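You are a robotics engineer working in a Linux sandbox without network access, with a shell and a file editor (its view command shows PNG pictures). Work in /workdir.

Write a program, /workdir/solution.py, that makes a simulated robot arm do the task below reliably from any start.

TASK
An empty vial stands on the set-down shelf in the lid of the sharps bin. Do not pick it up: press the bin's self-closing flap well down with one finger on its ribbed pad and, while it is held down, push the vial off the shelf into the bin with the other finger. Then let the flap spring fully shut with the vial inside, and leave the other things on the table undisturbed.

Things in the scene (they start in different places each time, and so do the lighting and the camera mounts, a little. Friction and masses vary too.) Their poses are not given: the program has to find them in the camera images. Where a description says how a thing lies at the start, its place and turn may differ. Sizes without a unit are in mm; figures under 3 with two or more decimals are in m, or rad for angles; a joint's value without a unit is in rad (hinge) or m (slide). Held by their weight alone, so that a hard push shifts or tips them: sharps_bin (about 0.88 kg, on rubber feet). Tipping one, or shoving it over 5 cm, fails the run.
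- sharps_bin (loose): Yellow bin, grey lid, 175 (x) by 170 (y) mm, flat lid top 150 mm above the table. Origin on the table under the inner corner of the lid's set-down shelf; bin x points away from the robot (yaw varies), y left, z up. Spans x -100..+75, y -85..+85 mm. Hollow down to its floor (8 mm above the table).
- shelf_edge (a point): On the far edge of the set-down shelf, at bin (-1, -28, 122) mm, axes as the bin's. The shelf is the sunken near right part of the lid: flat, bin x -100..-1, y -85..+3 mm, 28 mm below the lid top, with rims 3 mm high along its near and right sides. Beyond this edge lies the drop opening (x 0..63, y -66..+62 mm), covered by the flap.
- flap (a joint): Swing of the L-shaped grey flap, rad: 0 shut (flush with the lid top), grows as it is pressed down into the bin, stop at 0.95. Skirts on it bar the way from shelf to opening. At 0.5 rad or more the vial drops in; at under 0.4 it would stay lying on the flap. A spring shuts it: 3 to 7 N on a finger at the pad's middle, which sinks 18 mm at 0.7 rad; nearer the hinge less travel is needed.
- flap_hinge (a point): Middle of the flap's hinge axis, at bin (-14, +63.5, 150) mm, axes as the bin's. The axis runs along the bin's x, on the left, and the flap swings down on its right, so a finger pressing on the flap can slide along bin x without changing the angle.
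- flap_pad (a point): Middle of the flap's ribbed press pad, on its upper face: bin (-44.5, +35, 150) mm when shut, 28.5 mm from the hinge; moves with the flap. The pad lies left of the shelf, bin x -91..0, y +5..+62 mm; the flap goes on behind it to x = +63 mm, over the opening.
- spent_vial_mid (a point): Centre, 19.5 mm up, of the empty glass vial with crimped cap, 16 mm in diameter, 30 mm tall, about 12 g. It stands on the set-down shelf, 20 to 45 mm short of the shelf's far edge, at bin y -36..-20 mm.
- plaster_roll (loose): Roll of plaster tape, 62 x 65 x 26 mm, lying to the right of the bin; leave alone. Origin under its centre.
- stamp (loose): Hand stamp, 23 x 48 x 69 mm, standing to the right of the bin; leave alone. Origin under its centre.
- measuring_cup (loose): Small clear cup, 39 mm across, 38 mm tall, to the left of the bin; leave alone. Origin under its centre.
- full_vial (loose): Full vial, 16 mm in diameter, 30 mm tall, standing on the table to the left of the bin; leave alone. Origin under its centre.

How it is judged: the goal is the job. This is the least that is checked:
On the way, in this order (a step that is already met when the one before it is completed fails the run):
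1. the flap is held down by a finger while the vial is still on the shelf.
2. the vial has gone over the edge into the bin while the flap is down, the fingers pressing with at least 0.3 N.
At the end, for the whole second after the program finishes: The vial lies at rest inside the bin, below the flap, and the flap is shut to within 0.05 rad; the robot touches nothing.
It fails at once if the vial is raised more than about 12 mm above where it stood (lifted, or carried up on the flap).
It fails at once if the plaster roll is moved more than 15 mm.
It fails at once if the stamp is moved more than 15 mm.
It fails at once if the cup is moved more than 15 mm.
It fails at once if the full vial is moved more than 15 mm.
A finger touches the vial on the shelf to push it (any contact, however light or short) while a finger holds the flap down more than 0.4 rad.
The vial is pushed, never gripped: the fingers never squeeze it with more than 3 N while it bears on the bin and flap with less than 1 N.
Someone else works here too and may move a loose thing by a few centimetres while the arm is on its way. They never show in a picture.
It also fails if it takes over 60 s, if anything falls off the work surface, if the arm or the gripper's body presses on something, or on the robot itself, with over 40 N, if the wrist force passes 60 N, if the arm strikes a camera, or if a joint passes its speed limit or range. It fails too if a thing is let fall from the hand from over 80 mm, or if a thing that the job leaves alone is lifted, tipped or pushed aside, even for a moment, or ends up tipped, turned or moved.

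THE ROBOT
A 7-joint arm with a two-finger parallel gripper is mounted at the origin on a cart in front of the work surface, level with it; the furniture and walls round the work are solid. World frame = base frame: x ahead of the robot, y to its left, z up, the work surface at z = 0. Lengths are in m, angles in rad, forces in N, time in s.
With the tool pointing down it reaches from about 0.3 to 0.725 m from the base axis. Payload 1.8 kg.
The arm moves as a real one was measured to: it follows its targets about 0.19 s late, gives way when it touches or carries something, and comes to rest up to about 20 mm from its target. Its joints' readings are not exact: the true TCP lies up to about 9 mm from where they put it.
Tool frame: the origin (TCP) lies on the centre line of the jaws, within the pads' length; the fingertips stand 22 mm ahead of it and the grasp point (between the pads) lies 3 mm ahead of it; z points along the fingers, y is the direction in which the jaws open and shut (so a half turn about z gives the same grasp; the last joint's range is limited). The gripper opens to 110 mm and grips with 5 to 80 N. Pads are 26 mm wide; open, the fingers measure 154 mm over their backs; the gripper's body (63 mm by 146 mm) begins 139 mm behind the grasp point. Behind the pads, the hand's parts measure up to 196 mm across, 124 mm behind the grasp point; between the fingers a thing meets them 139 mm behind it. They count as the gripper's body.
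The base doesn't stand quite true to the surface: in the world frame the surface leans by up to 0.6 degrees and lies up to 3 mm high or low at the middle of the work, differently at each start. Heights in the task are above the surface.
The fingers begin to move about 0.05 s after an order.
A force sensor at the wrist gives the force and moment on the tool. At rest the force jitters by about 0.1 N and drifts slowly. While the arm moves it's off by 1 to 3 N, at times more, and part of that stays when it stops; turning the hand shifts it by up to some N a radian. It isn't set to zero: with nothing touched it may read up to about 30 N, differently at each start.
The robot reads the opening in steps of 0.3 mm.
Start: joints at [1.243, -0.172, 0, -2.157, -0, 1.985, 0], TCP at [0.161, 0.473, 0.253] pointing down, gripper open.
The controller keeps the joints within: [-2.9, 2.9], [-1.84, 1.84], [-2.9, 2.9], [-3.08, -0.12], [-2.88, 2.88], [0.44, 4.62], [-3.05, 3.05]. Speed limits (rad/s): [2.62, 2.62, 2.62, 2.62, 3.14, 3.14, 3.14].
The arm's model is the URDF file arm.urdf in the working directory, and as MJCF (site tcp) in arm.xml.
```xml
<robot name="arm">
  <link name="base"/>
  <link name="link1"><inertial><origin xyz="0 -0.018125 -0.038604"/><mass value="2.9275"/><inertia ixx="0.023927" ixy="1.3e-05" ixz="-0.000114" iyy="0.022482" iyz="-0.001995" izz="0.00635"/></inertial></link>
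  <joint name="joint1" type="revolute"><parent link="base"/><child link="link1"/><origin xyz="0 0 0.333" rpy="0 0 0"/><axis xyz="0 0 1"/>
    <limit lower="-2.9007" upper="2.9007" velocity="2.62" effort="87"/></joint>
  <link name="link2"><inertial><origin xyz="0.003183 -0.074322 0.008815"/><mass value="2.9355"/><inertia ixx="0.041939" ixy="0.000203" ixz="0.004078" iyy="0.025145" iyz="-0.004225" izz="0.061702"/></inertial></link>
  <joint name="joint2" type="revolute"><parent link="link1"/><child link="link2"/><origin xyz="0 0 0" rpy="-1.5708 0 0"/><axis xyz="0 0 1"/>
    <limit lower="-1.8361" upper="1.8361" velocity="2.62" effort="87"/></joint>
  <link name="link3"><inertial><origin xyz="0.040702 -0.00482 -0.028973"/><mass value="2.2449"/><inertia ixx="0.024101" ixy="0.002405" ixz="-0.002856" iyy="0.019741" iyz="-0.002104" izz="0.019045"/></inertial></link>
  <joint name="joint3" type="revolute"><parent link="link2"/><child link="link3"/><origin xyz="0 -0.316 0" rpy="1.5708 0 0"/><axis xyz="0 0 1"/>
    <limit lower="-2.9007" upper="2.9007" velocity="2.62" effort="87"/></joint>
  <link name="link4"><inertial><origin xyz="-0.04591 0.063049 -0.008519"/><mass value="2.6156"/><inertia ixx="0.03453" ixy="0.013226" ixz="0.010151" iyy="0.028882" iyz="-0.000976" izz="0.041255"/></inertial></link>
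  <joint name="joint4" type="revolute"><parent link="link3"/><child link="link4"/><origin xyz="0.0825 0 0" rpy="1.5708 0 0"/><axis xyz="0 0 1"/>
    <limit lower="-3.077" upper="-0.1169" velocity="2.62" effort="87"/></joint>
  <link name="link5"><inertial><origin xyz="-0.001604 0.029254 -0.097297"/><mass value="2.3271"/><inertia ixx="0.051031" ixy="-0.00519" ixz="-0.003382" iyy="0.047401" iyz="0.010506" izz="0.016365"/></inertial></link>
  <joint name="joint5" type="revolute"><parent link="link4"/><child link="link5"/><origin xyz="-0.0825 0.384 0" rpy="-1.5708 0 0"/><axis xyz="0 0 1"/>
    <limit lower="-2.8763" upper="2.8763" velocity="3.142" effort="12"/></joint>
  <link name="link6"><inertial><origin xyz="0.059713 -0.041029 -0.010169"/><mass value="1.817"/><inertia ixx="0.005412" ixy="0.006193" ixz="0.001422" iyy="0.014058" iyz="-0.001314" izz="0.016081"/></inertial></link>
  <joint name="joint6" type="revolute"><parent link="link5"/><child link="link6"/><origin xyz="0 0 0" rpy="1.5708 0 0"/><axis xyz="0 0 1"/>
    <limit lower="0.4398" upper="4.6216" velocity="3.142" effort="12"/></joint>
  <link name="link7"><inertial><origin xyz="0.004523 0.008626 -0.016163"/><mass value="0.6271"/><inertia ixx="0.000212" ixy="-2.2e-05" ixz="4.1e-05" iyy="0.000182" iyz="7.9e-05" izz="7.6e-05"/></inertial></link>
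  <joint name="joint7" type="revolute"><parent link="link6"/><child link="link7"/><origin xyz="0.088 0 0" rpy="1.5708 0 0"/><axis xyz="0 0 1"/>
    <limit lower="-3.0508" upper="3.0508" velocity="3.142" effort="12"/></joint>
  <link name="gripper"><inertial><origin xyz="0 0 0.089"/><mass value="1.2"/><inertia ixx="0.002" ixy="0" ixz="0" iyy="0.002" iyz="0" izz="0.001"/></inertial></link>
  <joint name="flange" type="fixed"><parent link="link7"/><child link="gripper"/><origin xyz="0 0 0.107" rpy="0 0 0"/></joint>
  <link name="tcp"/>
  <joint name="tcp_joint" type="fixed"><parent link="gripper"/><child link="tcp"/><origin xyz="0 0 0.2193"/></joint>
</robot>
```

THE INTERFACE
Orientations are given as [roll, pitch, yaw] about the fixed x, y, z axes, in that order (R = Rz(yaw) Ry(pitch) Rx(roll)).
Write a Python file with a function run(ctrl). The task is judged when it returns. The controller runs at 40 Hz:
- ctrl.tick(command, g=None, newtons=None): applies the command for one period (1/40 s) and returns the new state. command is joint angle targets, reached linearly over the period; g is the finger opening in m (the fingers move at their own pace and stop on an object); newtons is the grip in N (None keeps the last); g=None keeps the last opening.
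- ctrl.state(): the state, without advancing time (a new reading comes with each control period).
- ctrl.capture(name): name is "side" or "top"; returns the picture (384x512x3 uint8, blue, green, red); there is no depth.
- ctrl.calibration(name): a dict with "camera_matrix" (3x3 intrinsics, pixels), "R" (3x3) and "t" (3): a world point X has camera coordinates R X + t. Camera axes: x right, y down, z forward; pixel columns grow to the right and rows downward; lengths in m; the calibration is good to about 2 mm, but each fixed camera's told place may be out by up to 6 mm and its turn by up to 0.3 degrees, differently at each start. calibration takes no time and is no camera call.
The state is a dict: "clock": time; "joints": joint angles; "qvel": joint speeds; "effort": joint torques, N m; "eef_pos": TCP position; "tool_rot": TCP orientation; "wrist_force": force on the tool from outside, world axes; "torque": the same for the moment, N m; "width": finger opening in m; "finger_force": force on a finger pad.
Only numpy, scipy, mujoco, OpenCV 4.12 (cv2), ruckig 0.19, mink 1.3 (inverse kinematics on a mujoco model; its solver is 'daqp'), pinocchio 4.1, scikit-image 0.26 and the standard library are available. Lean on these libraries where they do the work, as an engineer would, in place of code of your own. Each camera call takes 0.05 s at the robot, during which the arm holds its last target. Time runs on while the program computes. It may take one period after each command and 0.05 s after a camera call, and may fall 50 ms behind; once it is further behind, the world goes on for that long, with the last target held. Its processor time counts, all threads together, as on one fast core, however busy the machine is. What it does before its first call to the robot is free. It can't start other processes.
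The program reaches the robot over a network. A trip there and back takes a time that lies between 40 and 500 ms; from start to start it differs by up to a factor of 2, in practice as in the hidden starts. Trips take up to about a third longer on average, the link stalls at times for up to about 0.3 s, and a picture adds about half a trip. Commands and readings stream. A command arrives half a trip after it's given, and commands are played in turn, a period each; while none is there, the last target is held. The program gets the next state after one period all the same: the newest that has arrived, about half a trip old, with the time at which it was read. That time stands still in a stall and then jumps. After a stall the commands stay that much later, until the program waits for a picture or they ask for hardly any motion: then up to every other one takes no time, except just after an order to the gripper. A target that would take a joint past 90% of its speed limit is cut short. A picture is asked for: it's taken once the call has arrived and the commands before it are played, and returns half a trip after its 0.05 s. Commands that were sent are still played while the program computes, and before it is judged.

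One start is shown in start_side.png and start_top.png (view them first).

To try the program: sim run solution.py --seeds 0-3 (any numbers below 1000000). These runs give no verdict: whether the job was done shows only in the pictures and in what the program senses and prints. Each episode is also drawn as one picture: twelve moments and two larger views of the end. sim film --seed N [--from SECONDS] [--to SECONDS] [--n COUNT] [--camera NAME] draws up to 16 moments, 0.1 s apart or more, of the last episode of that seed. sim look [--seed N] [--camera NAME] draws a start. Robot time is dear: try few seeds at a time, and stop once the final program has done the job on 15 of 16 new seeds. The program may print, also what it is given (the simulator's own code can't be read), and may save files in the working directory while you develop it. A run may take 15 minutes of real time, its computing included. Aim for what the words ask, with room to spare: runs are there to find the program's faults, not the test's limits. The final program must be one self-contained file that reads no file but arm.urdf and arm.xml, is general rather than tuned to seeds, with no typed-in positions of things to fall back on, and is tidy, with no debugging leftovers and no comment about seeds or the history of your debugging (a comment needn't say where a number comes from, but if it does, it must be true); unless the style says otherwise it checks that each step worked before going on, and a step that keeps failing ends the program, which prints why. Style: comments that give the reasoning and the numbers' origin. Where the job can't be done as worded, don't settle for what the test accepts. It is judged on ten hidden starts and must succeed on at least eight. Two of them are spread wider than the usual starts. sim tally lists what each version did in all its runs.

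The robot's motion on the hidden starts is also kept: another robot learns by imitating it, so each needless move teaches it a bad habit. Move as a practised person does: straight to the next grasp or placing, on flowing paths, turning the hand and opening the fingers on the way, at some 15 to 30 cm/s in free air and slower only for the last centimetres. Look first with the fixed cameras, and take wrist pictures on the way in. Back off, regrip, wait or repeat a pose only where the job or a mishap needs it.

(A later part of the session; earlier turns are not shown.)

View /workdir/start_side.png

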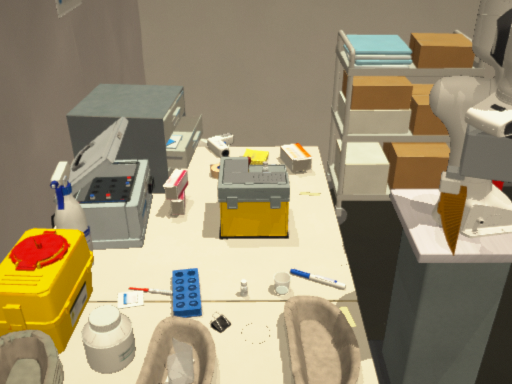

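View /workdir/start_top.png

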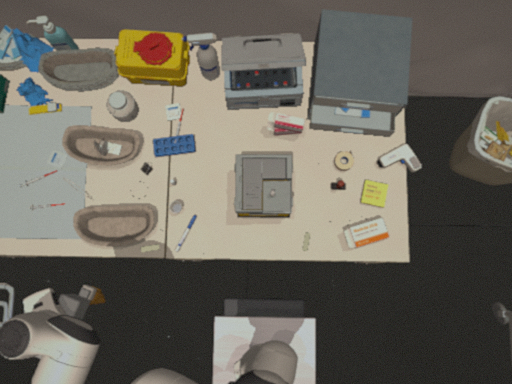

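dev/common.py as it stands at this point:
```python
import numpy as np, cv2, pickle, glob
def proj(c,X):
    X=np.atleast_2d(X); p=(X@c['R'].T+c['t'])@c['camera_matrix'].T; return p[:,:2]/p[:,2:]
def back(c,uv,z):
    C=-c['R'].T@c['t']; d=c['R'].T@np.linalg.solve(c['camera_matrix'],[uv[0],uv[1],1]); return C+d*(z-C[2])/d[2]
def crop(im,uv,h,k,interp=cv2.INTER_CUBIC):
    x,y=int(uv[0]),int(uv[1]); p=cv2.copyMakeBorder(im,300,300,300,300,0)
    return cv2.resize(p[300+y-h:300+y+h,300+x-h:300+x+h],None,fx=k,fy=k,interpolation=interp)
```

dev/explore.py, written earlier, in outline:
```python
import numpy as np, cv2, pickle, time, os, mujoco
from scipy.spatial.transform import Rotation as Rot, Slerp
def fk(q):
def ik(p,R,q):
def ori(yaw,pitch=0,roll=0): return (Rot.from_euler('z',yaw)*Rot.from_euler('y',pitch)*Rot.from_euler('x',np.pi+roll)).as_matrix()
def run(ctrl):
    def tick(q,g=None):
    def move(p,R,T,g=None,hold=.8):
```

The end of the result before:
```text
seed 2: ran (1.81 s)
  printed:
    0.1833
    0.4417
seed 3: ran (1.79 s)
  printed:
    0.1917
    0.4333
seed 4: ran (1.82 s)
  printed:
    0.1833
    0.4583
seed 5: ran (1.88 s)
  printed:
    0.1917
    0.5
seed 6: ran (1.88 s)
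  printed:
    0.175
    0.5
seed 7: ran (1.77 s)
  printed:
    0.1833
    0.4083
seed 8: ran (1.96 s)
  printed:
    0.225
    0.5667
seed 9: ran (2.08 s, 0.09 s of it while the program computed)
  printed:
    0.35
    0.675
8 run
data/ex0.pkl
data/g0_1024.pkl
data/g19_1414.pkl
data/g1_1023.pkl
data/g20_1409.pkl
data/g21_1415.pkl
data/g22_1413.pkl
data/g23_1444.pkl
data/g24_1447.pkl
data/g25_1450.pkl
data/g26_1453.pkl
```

```bash
cd /workdir; cat > dev/p0.py <<'E'
import sys; sys.path.insert(0,'dev')
from common import *
def place(pose,P):
    c,s=np.cos(pose[2]),np.sin(pose[2]); return np.asarray(P)@np.array([[c,s,0],[-s,c,0],[0,0,1]])+[pose[0],pose[1],0]
def rect(im,c,pose,xs,ys,z):
    X,Y=np.meshgrid(xs,ys,indexing='ij'); uv=proj(c,place(pose,np.c_[X.ravel(),Y.ravel(),np.full(X.size,z)])).astype(np.float32)
    return cv2.remap(im.astype(np.float32),uv.reshape(len(xs),len(ys),2),None,cv2.INTER_CUBIC)
def rough(im,c):
    h=cv2.cvtColor(im,cv2.COLOR_BGR2HSV); m=cv2.inRange(h,(19,190,60),(32,255,255))
    n,l,st,ce=cv2.connectedComponentsWithStats(m); out=[]
    for i in range(1,n):
        if st[i,4]>300: out.append((st[i,4],back(c,ce[i],.055).round(3)))
    return out
SEG=[(-100,85,75,85),(75,-85,75,85),(0,-85,75,-85),(-100,5,-100,85),(64,-67,64,63),(-92,63,64,63),(0,-67,64,-67),(0,-85,0,4),(-92,4,0,4),(-92,4,-92,63)]
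def coarse(im,c,xy):
    r=.0025; g=np.arange(-70,71)*r; best=(-1,)
    T=np.zeros((2,81,81),np.float32)
    for a in SEG:
        x0,y0,x1,y1=[int(round(v/2.5))+40 for v in a]; T[int(y0==y1),x0:x1+1,y0:y1+1]=1
    for yaw in np.arange(-.75,.76,.03):
        R=rect(im,c,(*xy,yaw),g,g,.15)
        G=[np.sqrt(np.minimum(np.linalg.norm(np.gradient(R,axis=k),axis=2),25)) for k in(0,1)]
        S=sum(cv2.matchTemplate(cv2.GaussianBlur(G[k]-G[1-k],(0,0),.8),T[k],cv2.TM_CCORR) for k in(0,1))/T.sum()
        i,j=np.unravel_index(S.argmax(),S.shape)
        if S[i,j]>best[0]: best=(S[i,j],(*place((*xy,yaw),[g[i+40],g[j+40],0])[:2],yaw))
    return best
if __name__=='__main__':
  out=[];poses={};outs=[]
  for f in sorted(glob.glob('data/g*.pkl')):
    d=pickle.load(open(f,'rb')); r=rough(d['side'][0],d['side_cal']); 
    p=min(r,key=lambda a:np.hypot(*a[1][:2]))[1]
    s,pose=coarse(d['top'][0],d['top_cal'],p[:2]+[.012,-.085]); print(f,r,s,np.round(pose,3)); poses[f]=pose
    out.append(rect(d['top'][0],d['top_cal'],pose,np.arange(.11,-.13,-.0007),np.arange(.11,-.11,-.0007),.15))
  pickle.dump(poses,open('/tmp/poses.pkl','wb'))
  cv2.imwrite('/tmp/a.png',np.vstack([np.hstack(out[:5]),np.hstack(out[5:])]))
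E
python dev/p0.py
```

View /tmp/a.png

```text
data/g0_1024.pkl [(np.int32(2520), array([0.574, 0.105, 0.055])), (np.int32(6643), array([0.976, 0.356, 0.055]))] 1.9483082 [0.588 0.045 0.33 ]
data/g19_1414.pkl [(np.int32(353), array([0.04 , 0.032, 0.055])), (np.int32(2183), array([0.462, 0.078, 0.055])), (np.int32(6477), array([0.98 , 0.343, 0.055]))] 0.97204065 [ 0.09  -0.063  0.   ]
data/g1_1023.pkl [(np.int32(2453), array([0.62 , 0.108, 0.055])), (np.int32(771), array([0.05 , 0.073, 0.055])), (np.int32(6520), array([0.971, 0.359, 0.055]))] 0.846316 [0.097 0.063 0.   ]
data/g20_1409.pkl [(np.int32(2340), array([0.56 , 0.123, 0.055])), (np.int32(981), array([0.059, 0.098, 0.055])), (np.int32(7166), array([0.99 , 0.364, 0.055]))] 1.0482094 [ 0.092  0.062 -0.03 ]
data/g21_1415.pkl [(np.int32(2177), array([0.586, 0.08 , 0.055])), (np.int32(6858), array([0.981, 0.348, 0.055]))] 2.0152142 [ 0.587 -0.008 -0.15 ]
data/g22_1413.pkl [(np.int32(2375), array([0.617, 0.211, 0.055])), (np.int32(6664), array([0.982, 0.358, 0.055]))] 2.166902 [ 0.612  0.129 -0.3  ]
data/g23_1444.pkl [(np.int32(794), array([0.045, 0.075, 0.055])), (np.int32(2189), array([0.559, 0.092, 0.055])), (np.int32(6506), array([0.978, 0.354, 0.055]))] 1.1098517 [0.087 0.058 0.   ]
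data/g24_1447.pkl [(np.int32(2449), array([0.593, 0.163, 0.055])), (np.int32(6198), array([0.972, 0.344, 0.055]))] 2.151076 [ 0.596  0.085 -0.18 ]
data/g25_1450.pkl [(np.int32(2525), array([0.521, 0.187, 0.055])), (np.int32(7332), array([0.99 , 0.346, 0.055]))] 1.97402 [0.541 0.127 0.21 ]
data/g26_1453.pkl [(np.int32(2112), array([0.502, 0.041, 0.055])), (np.int32(6832), array([0.974, 0.375, 0.055]))] 1.8945323 [ 0.521 -0.053  0.18 ]
[ WARN:0@7.626] global loadsave.cpp:1063 imwrite_ Unsupported depth image for selected encoder is fallbacked to CV_8U.
```

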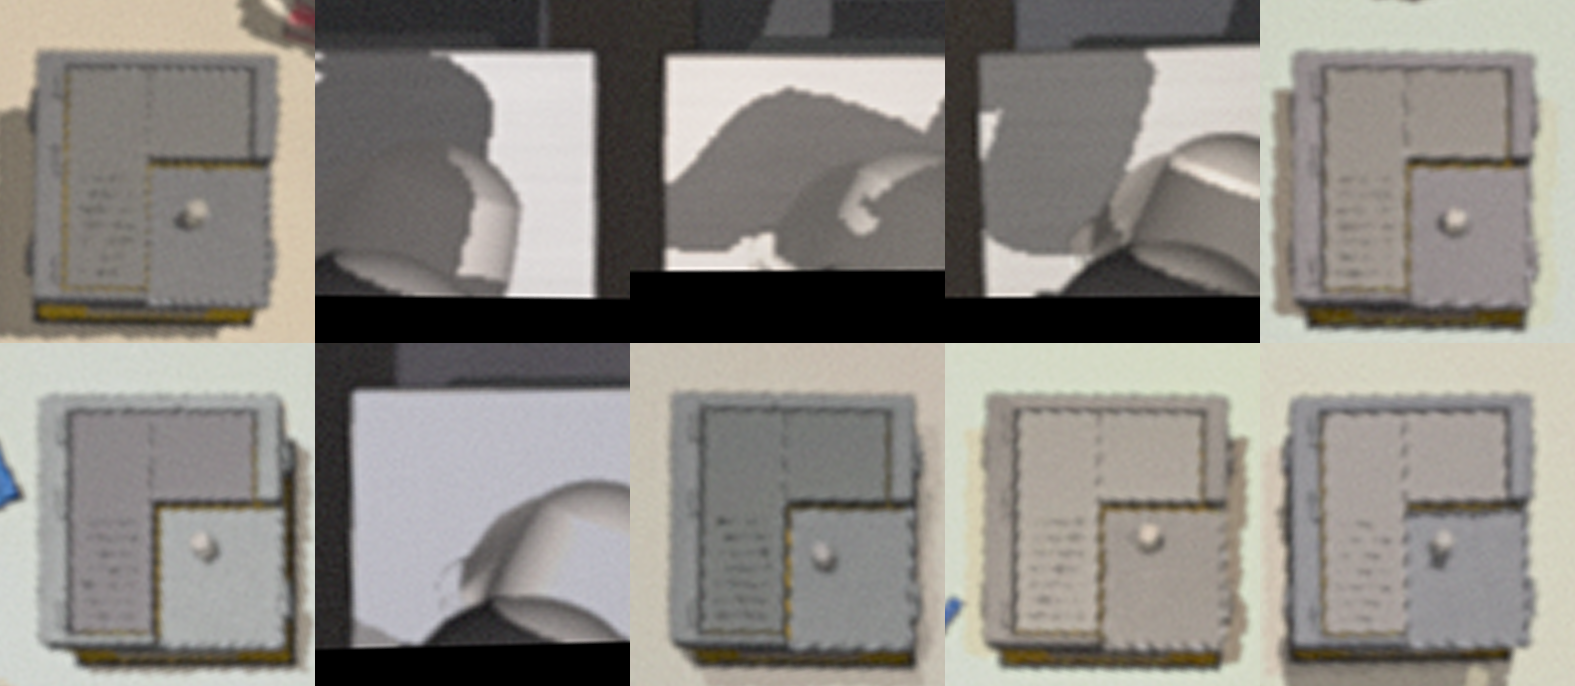

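```bash
cd /workdir; cat > dev/p1.py <<'E'
from p0 import *
from scipy.optimize import least_squares
from scipy.ndimage import map_coordinates
np.set_printoptions(precision=2,suppress=True,linewidth=200)
L=[('s',(-95,85,150),(70,85,150)),('s',(75,-80,150),(75,80,150)),('s',(5,-85,150),(70,-85,150)),('s',(-95,-85,125),(-10,-85,125)),
   ('g',(64,-62,150),(64,58,150)),('g',(-88,63.5,150),(60,63.5,150)),('g',(4,-67,150),(60,-67,150)),('g',(-92,8,150),(-92,58,150)),('g',(-88,4,150),(-4,4,150)),('s',(0,-80,150),(0,0,150))]
def measure(im,c,pose,rng=2):
    out=[]
    for k,(kind,a,b) in enumerate(L):
        a=np.array(a)/1e3;b=np.array(b)/1e3; n=max(1,int(np.linalg.norm(b-a)/.03))
        for i in range(n):
            P=a+(b-a)*((i+np.linspace(0,1,12))/n)[:,None]; uv=proj(c,place(pose,P)); t=uv[-1]-uv[0]; nn=np.array([-t[1],t[0]])/np.linalg.norm(t)
            o=np.arange(-rng-1.5,rng+1.51,.125); g=(uv[:,None]+o[None,:,None]*nn).astype(np.float32)
            pr=cv2.remap(im,g,None,cv2.INTER_CUBIC).mean(0)
            r=np.minimum(pr[:-24,0],pr[24:,0])*.5+.25*(pr[:-24,0]+pr[24:,0])-pr[12:-12,0] if kind=='g' else np.linalg.norm(pr[16:-8]-pr[8:-16],axis=1)
            j=r.argmax(); out.append((k,P.mean(0),nn,uv.mean(0)+nn*o[12+j],r[j]))
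    return out
poses={};out=[];outs=[]
for f in sorted(glob.glob('data/g*.pkl')):
    d=pickle.load(open(f,'rb')); c=d['top_cal']; im=d['top'][0].astype(np.float32)
    p=[r[1] for r in rough(d['side'][0],d['side_cal']) if .3<r[1][0]<.8][0]
    s,pose=coarse(im,c,p[:2]+[.012,-.085])
    for it in range(3):
        M=measure(im,c,pose,1.5); K=np.array([m[0] for m in M]);P,N,U=[np.array([m[i] for m in M]) for i in(1,2,3)]
        fn=lambda x:((U-proj(c,place(x,P)))*N).sum(1)
        pose=least_squares(fn,pose,loss='cauchy',f_scale=.3).x
    r=fn(pose)*2.9
    print(np.round(pose,4)*1e3,np.array([np.median(r[K==k]) for k in range(len(L))]))
    poses[f]=pose
    out.append(rect(im,c,pose,np.arange(.11,-.13,-.0007),np.arange(.11,-.11,-.0007),.15))
    X,Z=np.meshgrid(np.arange(.11,-.13,-.0007),np.arange(.24,-.03,-.0007)); uv=proj(d['side_cal'],place(pose,np.c_[X.ravel(),X.ravel()*0+.085,Z.ravel()])).astype(np.float32)
    o=cv2.remap(d['side'][0],uv.reshape(*X.shape,2),None,cv2.INTER_CUBIC); outs.append(o)
pickle.dump(poses,open('/tmp/poses.pkl','wb'))
cv2.imwrite('/tmp/a.png',np.vstack([np.hstack(outs[:5]),np.hstack(outs[5:])]))
cv2.imwrite('/tmp/b.png',cv2.resize(np.clip(np.mean(out,0),0,255).astype(np.uint8),None,fx=3,fy=3))
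E
python dev/p1.py
```

View /tmp/a.png

View /tmp/b.png

```text
[587.3  45.  319.9] [ 1.46 -0.33  0.   -0.53  0.03  0.01 -0.36  0.75 -1.44  1.12]
[475.2  -3.8  58. ] [-1.37  0.34  1.16  1.47 -0.39 -0.14  0.79 -1.09  0.21 -1.68]
[ 631.7   20.2 -338.9] [-0.92  0.09  1.32  0.32 -1.2   0.63 -0.31  0.39  1.58  0.46]
[ 559.4   28.2 -280.9] [-0.41  0.35 -1.42 -0.03 -1.26  0.64 -0.15 -0.05  1.95  0.58]
[ 587.    -6.2 -151. ] [ 1.45  0.07  0.55  0.37 -1.01 -0.32 -0.52  0.31 -0.18  0.82]
[ 610.6  127.2 -291.5] [-1.1   0.31  0.21  0.85 -1.5   0.34 -1.06  0.71  0.49 -1.9 ]
[571.9   7.1 -84.1] [-1.81  0.29  2.66  2.89 -1.16  0.1   0.11 -1.12 -0.    0.59]
[ 595.5   81.3 -187.6] [-1.56  0.64  3.06  3.71 -0.74  0.22 -0.56 -0.42  0.44  0.39]
[540.4 124.8 201.6] [-0.48  0.05  0.41 -4.46 -0.32  0.24  1.68 -0.7   2.06  0.59]
[519.4 -49.4 190.6] [-4.31 -0.06  0.56  1.12 -0.06  0.03  0.74 -0.43 -0.15  0.86]
```

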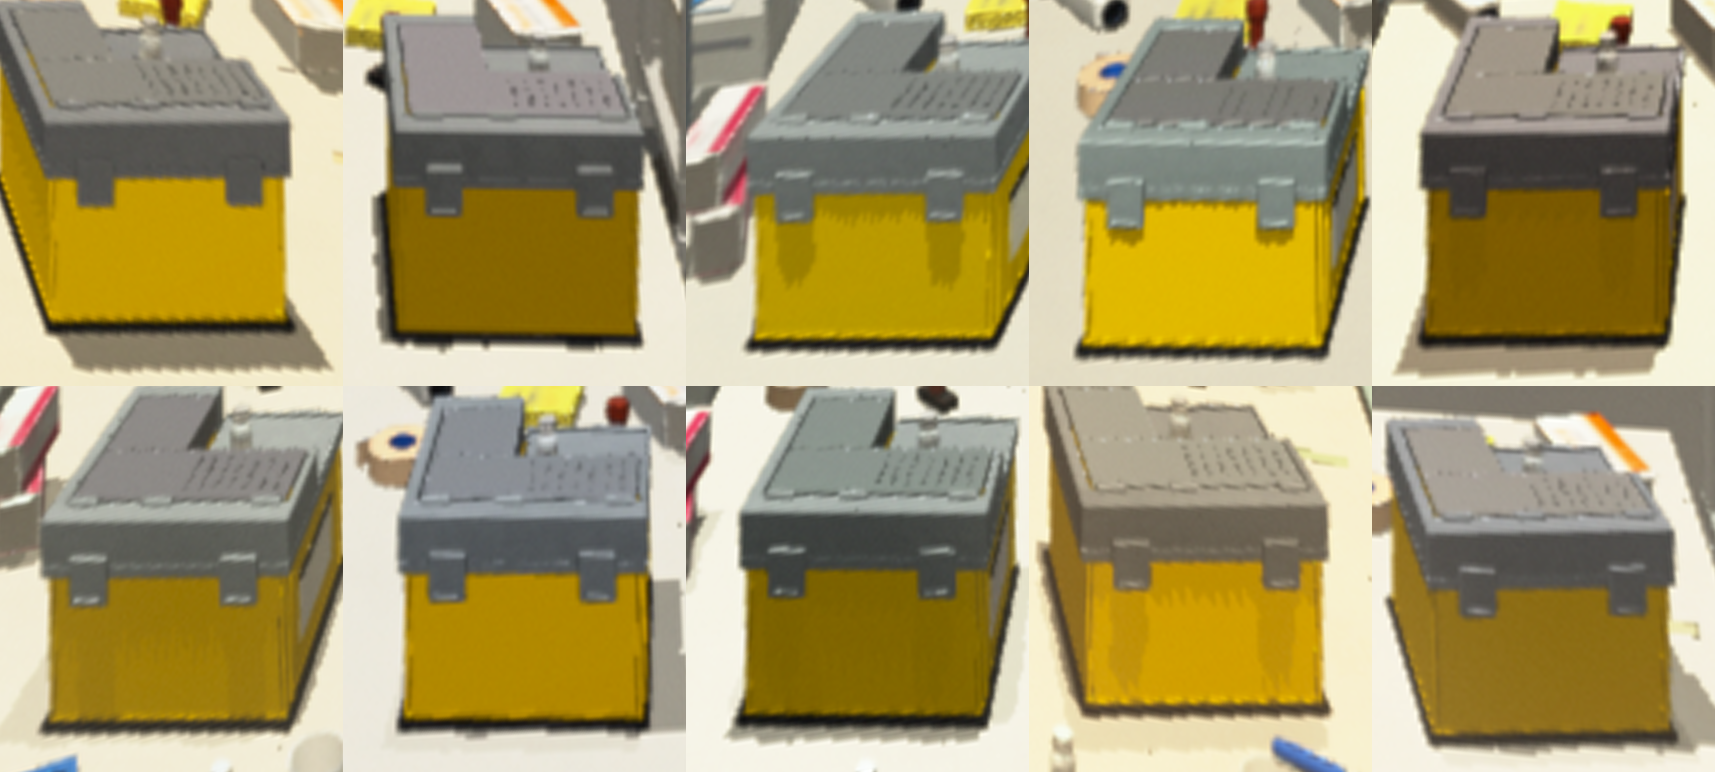

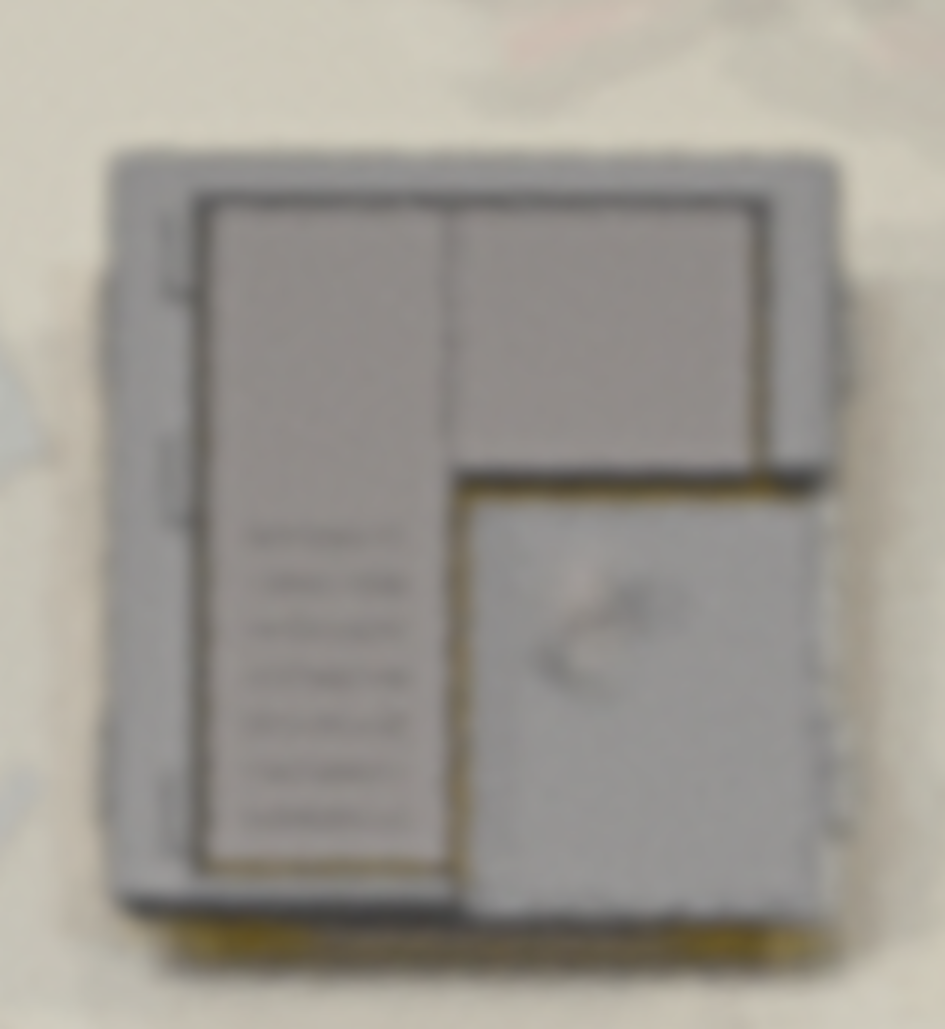

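```bash
cd /workdir; cat > dev/p2.py <<'E'
from p0 import *
from explore import fk
D=pickle.load(open('data/ex0.pkl','rb')); p=D['pics'][1]; c=D['cal']['side']
P,R=fk(p['s']['joints']); out=[]
for x in (.013,-.013):
    Y,Z=np.meshgrid(np.arange(-.11,.11,.00025),np.arange(-.13,.04,.00025))
    uv=proj(c,P+np.c_[Y.ravel()*0+x,Y.ravel(),Z.ravel()]@R.T).astype(np.float32)
    o=cv2.remap(p['side'],uv.reshape(*Y.shape,2),None,cv2.INTER_CUBIC)
    for k in range(0,900,40): o[k:k+1]=o[k:k+1]*.6; o[:,k:k+1]=o[:,k:k+1]*.6
    out.append(o)
cv2.imwrite('/tmp/a.png',np.hstack(out))
poses=pickle.load(open('/tmp/poses.pkl','rb')); outs=[]
for f,pose in poses.items():
    d=pickle.load(open(f,'rb'))
    zs=np.arange(.17,-.02,-.00025)
    X,Z=np.meshgrid(np.arange(.01,-.035,-.001),zs); uv=proj(d['side_cal'],place(pose,np.c_[X.ravel(),X.ravel()*0+.085,Z.ravel()])).astype(np.float32)
    o=cv2.remap(d['side'][0].astype(np.float32),uv.reshape(*X.shape,2),None,cv2.INTER_CUBIC).mean(1)
    from scipy.signal import find_peaks
    from scipy.ndimage import gaussian_filter1d
    g=np.linalg.norm(gaussian_filter1d(o,4,axis=0,order=1),axis=1); k=find_peaks(g,height=1.5)[0]; e=zs[k]*1e3
    z0=e[np.argmin(abs(e-110))]; print(round(z0,1),np.round(e-z0,1))
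E
python dev/p2.py
```

View /tmp/a.png

```text
115.0 [  53.8   50.    39.5    0.   -99.5 -107.5 -133. ]
107.7 [  53.    48.8   39.3    0.  -100.5 -108.8]
104.2 [  49.3   39.5    0.  -100.8 -109.5]
99.5 [  56.3   43.8   39.3    0.  -101.5 -109.8]
107.0 [  54.3   48.8   40.3    0.  -101.  -109.5 -125.5]
112.2 [  45.3   33.3    0.    -6.5 -105.8 -114.8]
108.2 [  53.    49.5   39.5    0.  -101.  -109.3]
111.2 [  54.5   50.3   39.8    0.  -101.  -109.8 -118.8]
116.7 [  39.3    0.   -99.  -108.  -131.5]
98.0 [  52.8   48.5   40.     0.  -100.3 -110. ]
```

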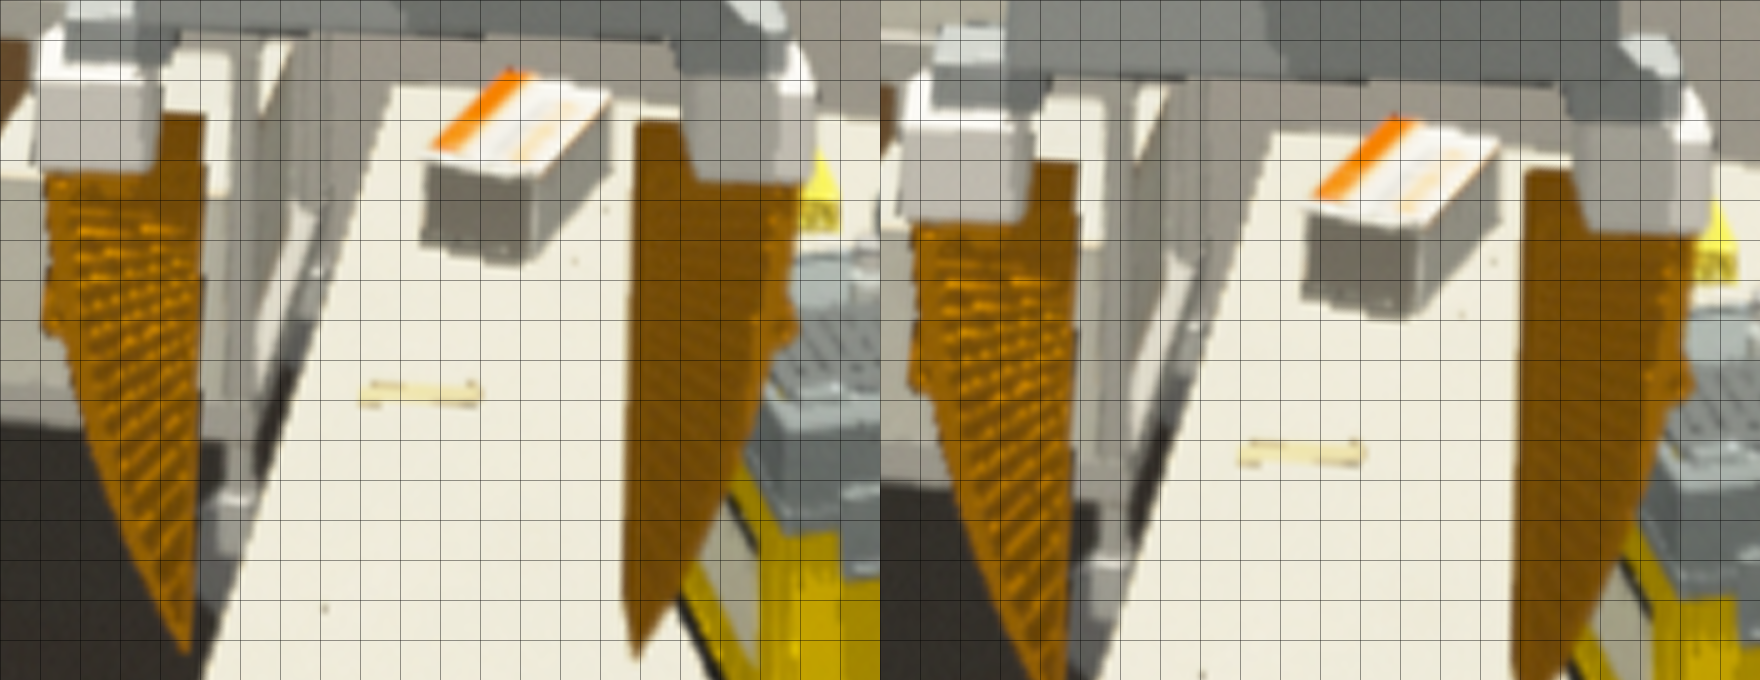

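```bash
cd /workdir; cat > dev/vision.py <<'E'
import cv2
import numpy as np
from scipy.optimize import least_squares
from scipy.spatial.transform import Rotation

MM = 1e-3
LID_Z, SHELF_Z = 150 * MM, 122 * MM
TIP = 22 * MM
FINGER_HALF_WIDTH = 13 * MM
FINGER_PROFILE = np.array([(0, 2.5), (14, 10), (34, 20.5), (54, 28.5), (74, 34)]) * MM

LID_EDGES = [((-95, 84), (70, 84)), ((75, -80), (75, 80)), ((5, -84), (70, -84)), ((0, -80), (0, 0))]
LID_GAPS = [((63.5, -62), (63.5, 58)), ((-88, 63.5), (60, 63.5)), ((4, -67), (60, -67)),
            ((-92, 8), (-92, 58)), ((-88, 4), (-4, 4))]


def turn_z(yaw):
    return Rotation.from_euler("z", yaw).as_matrix()


def to_world(pose, points):
    return np.asarray(points) @ turn_z(pose[2]).T + [pose[0], pose[1], 0]


def to_bin(pose, points):
    return (np.asarray(points) - [pose[0], pose[1], 0]) @ turn_z(pose[2])


class View:
    def __init__(self, image, cal):
        self.K, self.R, self.t = cal["camera_matrix"], cal["R"], cal["t"]
        self.centre = -self.R.T @ self.t
        self.shift = np.zeros(2)
        self.image = image.astype(np.float32)
        self.hsv = cv2.cvtColor(image, cv2.COLOR_BGR2HSV_FULL)

    def project(self, points):
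        p = (points @ self.R.T + self.t) @ self.K.T
        return p[..., :2] / p[..., 2:] + self.shift

    def on_plane(self, pixel, z):
        ray = self.R.T @ np.linalg.solve(self.K, [*(pixel - self.shift), 1])
        return self.centre + ray * (z - self.centre[2]) / ray[2]

    def plan(self, pose, xs, ys, z):
        grid = np.stack(np.broadcast_arrays(xs[:, None], ys[None], z), -1)
        return sample(self.image, self.project(to_world(pose, grid)))

    def mask(self, hue, saturation):
        lo, hi = (round(h * 256 / 360) for h in hue)
        return cv2.inRange(self.hsv, (lo, round(255 * saturation), 35), (hi, 255, 255)) // 255


def sample(image, pixels, how=cv2.INTER_CUBIC):
    return cv2.remap(image, pixels.astype(np.float32), None, how, borderMode=cv2.BORDER_REPLICATE)


def pieces(segments, length):
    out = []
    for a, b in segments:
        ends = np.linspace(a, b, max(1, round(np.linalg.norm(np.subtract(b, a)) / length)) + 1)
        out += [np.linspace(p, q, 8) for p, q in zip(ends, ends[1:])]
    return np.array(out)


def normals(uv):
    n = (uv[:, -1] - uv[:, 0]) @ [[0, 1], [-1, 0]]
    return n / np.linalg.norm(n, axis=1, keepdims=True)


def snap(view, uv, reach=1.5, gap=False):
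    n = normals(uv)
    steps = np.arange(-reach - 1.5, reach + 1.51, 0.125)
    px = uv[:, :, None] + steps[:, None] * n[:, None, None]
    prof = sample(view.image, px.reshape(-1, len(steps), 2)).reshape(*px.shape[:3], 3).mean(1)
    if gap:
        before, mid, after = prof[:, :-24, 0], prof[:, 12:-12, 0], prof[:, 24:, 0]
        response = np.minimum(before, after) / 2 + (before + after) / 4 - mid
    else:
        response = np.linalg.norm(prof[:, 16:-8] - prof[:, 8:-16], axis=2)
    best = response.argmax(1)
    found = (response.max(1) > 4) & (best > 0) & (best < response.shape[1] - 1)
    return uv.mean(1) + steps[12 + best, None] * n, n, found


def robust(residual, x0):
    return least_squares(residual, x0, loss="cauchy", f_scale=0.4).x


def search_lid(top, xy):
    cell, half = 2.5, 40
    grid = np.arange(-72, 73) * cell * MM
    lines = np.zeros((2, 2 * half + 1, 2 * half + 1), np.float32)
    for a, b in LID_EDGES + LID_GAPS:
        (x0, y0), (x1, y1) = np.round(np.array([a, b]) / cell).astype(int) + half
        lines[int(y0 == y1), x0:x1 + 1, y0:y1 + 1] = 1
    best = (-np.inf, None)
    for yaw in np.arange(-0.78, 0.79, 0.03):
        plan = top.plan((*xy, yaw), grid, grid, LID_Z)
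        gx, gy = (np.sqrt(np.minimum(np.linalg.norm(np.gradient(plan, axis=k), axis=2), 25)) for k in (0, 1))
        across = cv2.GaussianBlur(gx - gy, (0, 0), 0.8)
        score = cv2.matchTemplate(across, lines[0] - lines[1], cv2.TM_CCORR) / lines.sum()
        i, j = np.unravel_index(score.argmax(), score.shape)
        if score[i, j] > best[0]:
            best = score[i, j], np.r_[to_world((*xy, yaw), [grid[i + half], grid[j + half], 0])[:2], yaw]
    return best


def fit_lid(top, pose):
    edges, gaps = (pieces([[(*p, 150) for p in s] for s in lines], 25) * MM for lines in (LID_EDGES, LID_GAPS))
    middles = np.vstack([edges, gaps]).mean(1)
    for _ in range(3):
        seen = [snap(top, top.project(to_world(pose, p)), gap=p is gaps) for p in (edges, gaps)]
        at, n, found = (np.concatenate(part) for part in zip(*seen))
        def miss(x):
            return ((top.project(to_world(x, middles)) - at) * n).sum(1) * found
        pose = robust(miss, pose)
    return pose, np.mean(found & (abs(miss(pose)) < 0.7))


YELLOW = (39, 62), 0.7
ORANGE = (24, 44), 0.62


def best_shift(mask, uv, reach):
    """uv: pieces running so that their normals point out of the masked region"""
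    steps = np.arange(-reach, reach + 0.1, 0.5)
    shifts = np.stack(np.meshgrid(steps, steps), -1).reshape(-1, 1, 2)
    soft = cv2.GaussianBlur(mask.astype(np.float32), (0, 0), 0.7)
    mid, n = uv.mean(1) + shifts, normals(uv)
    score = sample(soft, mid - 1.2 * n, cv2.INTER_LINEAR) - sample(soft, mid + 1.2 * n, cv2.INTER_LINEAR)
    k = score.sum(1).argmax()
    return shifts[k, 0], score[k] > 0.4


BODY = np.array([(x, y, 0) for x in (-97, 72) for y in (-82, 82)], float)

def side_outline(side, pose):
    order = side.project(to_world(pose, BODY * MM))[:, 0].argsort()
    far, near = BODY[order[0]], BODY[order[-1]]
    return pieces([((-90, 85, 110), (-78, 85, 110)), ((-45, 85, 110), (20, 85, 110)), ((53, 85, 110), (65, 85, 110)),
                   ((65, 85, 9.3), (-90, 85, 9.3)),
                   (far + (0, 0, 95), far + (0, 0, 20)), (near + (0, 0, 20), near + (0, 0, 95))], 15) * MM


def side_shift(side, pose, reach=9):
    outline = to_world(pose, side_outline(side, pose))
    uv = side.project(outline)
    shift, good = best_shift(side.mask(*YELLOW), uv, reach)
    for _ in range(2):
        at, n, found = snap(side, uv + shift)
        def miss(x):
            return ((uv.mean(1) + x - at) * n).sum(1) * (found & good)
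        shift = robust(miss, shift)
    global DBG; DBG = miss(shift)
    return shift, np.mean(found & good & (abs(miss(shift)) < 0.8))


def finger_outline(view, tcp, rot, width):
    solids = [np.array([(x, side * (width / 2 + y), TIP - h) for h, t in FINGER_PROFILE for y in (0, t)
                        for x in (-FINGER_HALF_WIDTH, FINGER_HALF_WIDTH)]) @ rot.T + tcp for side in (1, -1)]
    flat = [view.project(s).astype(np.float32) for s in solids]
    hulls = [cv2.convexHull(f, clockwise=True, returnPoints=False).ravel() for f in flat]
    out = []
    for k in (0, 1):
        cut = len(solids[k]) - 4
        ring = zip(hulls[k], np.roll(hulls[k], -1))
        parts = pieces([(solids[k][a], solids[k][b]) for a, b in ring if min(a, b) < cut], 6 * MM)
        other = flat[1 - k][hulls[1 - k]]
        out += [p for p in parts if cv2.pointPolygonTest(other, view.project(p.mean(0)), True) < -2]
    return np.array(out)


def finger_edges(view, tcp, rot, width):
    outline = finger_outline(view, tcp, rot, width)
    uv = view.project(outline)
    shift, good = best_shift(view.mask(*ORANGE), uv, 8)
    at, n, found = snap(view, uv + shift)
    keep = good & found
    return outline.mean(1)[keep], at[keep], n[keep]
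E
cat > dev/p3.py <<'E'
import sys; sys.path.insert(0,'dev')
from common import *; import vision; from vision import *; from explore import fk
np.set_printoptions(precision=2,suppress=True,linewidth=250)
poses=pickle.load(open('/tmp/poses.pkl','rb'))
for f,p in poses.items():
    d=pickle.load(open(f,'rb')); top=View(d['top'][0],d['top_cal']); side=View(d['side'][0],d['side_cal'])
    sc,pose=search_lid(top,p[:2]+.03); pose,q=fit_lid(top,pose); sh,q2=side_shift(side,pose); print(round(sc,2),(pose-p)*1e3,round(q,2),sh,round(q2,2),np.round(vision.DBG,1)[[0,2,5,8,13,17,19,22,24]])
D=pickle.load(open('data/ex0.pkl','rb')); ims=[]; obs=[]
for p in D['pics']:
    P,R=fk(p['s']['joints'])
    for n in ('side','top'):
        v=View(p[n],D['cal'][n]); X,at,nn=finger_edges(v,P,R,p['s']['width'])
        c=v.project(P+[0,0,.02]); o=crop(p[n],c,36,5); c=c.astype(int)
        for a in at: cv2.circle(o,tuple(((a-c+36.5)*5).astype(int)),2,(255,0,0),-1)
        ims.append(o)
        if len(X)>3:
            fn=lambda x:((v.project(X)+x-at)*nn).sum(1); x=robust(fn,[0,0]); print(n,len(X),x,np.median(abs(fn(x)))); obs.append((n,p['s']['joints'],(X-P)@R,at,nn))
pickle.dump(obs,open('/tmp/obs.pkl','wb'))
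cv2.imwrite('/tmp/a.png',np.vstack([np.hstack(ims[i:i+4]) for i in range(0,16,4)]))
E
python dev/p3.py
```

View /tmp/a.png

```text
1.99 [ 0.27  0.03 -4.9 ] 0.97 [-2.08 -1.52] 0.81 [-0.1  0.   0.3 -0.   0.1  0.   0.  -0.1  0.1]
2.29 [ 0.22  0.07 -0.29] 0.86 [0.05 0.84] 0.58 [ 0.4  0.  -0.4 -0.  -0.   0.   0.   0.2  0. ]
2.33 [-0.11 -0.35 -1.53] 0.89 [1.83 2.37] 0.81 [-0.1 -0.   0.2  0.   0.  -0.   0.  -0.  -0. ]
2.23 [-0.12 -0.04 -4.59] 0.81 [-0.74  3.59] 0.77 [ 0.1  0.   0.3 -0.  -0.   0.   0.8  0.1  0.3]
2.03 [ 0.08 -0.06 -1.09] 0.97 [-0.12  1.06] 0.77 [ 0.   0.1  0.  -0.   0.1  0.  -0.2  0.   0. ]
2.27 [0.18 0.7  2.16] 0.89 [-1.85  0.54] 0.81 [ 0.3  0.4  0.5 -0.   0.2 -0.1  0.1  0.   0. ]
2.26 [-0.14  0.25  1.5 ] 0.73 [1.77 0.66] 0.81 [-0.1 -0.1  0.1  0.1 -0.1  0.1 -0.  -0.  -0. ]
2.35 [ 0.14  0.24 -0.84] 0.76 [ 1.15 -0.29] 0.81 [ 0.1 -0.1 -0.3  0.  -0.1  0.1 -0.1  0.   0. ]
1.99 [0.16 0.13 1.43] 0.86 [-0.2 -2.8] 0.81 [ 0.3  0.3  0.3  0.1  0.1  0.   0.  -0.3  0.1]
1.91 [ 0.21 -0.14  0.25] 0.84 [0.51 3.94] 0.77 [-0.1  0.2  0.6 -0.1  0.4  0.   0.  -0.   0.2]
side 27 [2.73 2.59] 0.16884422016644812
top 28 [0.49 0.04] 0.21472699920436106
side 60 [4.13 6.06] 0.3229674243573459
top 34 [-0.9  -0.94] 0.2096081896351113
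side 51 [4.37 5.03] 0.36347734340777754
top 21 [-0.67  0.18] 0.07376027378606076
side 26 [2.69 6.53] 0.31073834215846696
top 19 [-0.63  0.48] 0.17756764928113522
side 24 [ 1.91 10.09] 0.1872693462623981
top 27 [-1.29  0.84] 0.13270666811882115
side 53 [ 2.28 -1.91] 0.41383958786324526
top 19 [-1.03  0.45] 0.10467291927004663
side 52 [ 4.05 -1.24] 0.528382826970635
top 27 [-0.74 -0.59] 0.11402040106541445
side 51 [ 1.8  -2.22] 0.35732891816044043
side 30 [2.28 4.37] 0.2426985898672272
side 31 [ 1.76 -0.98] 0.2899899424128467
side 32 [ 1.61 -0.09] 0.3016023650619337
side 31 [ 1.5  -1.68] 0.26487458343727527
```

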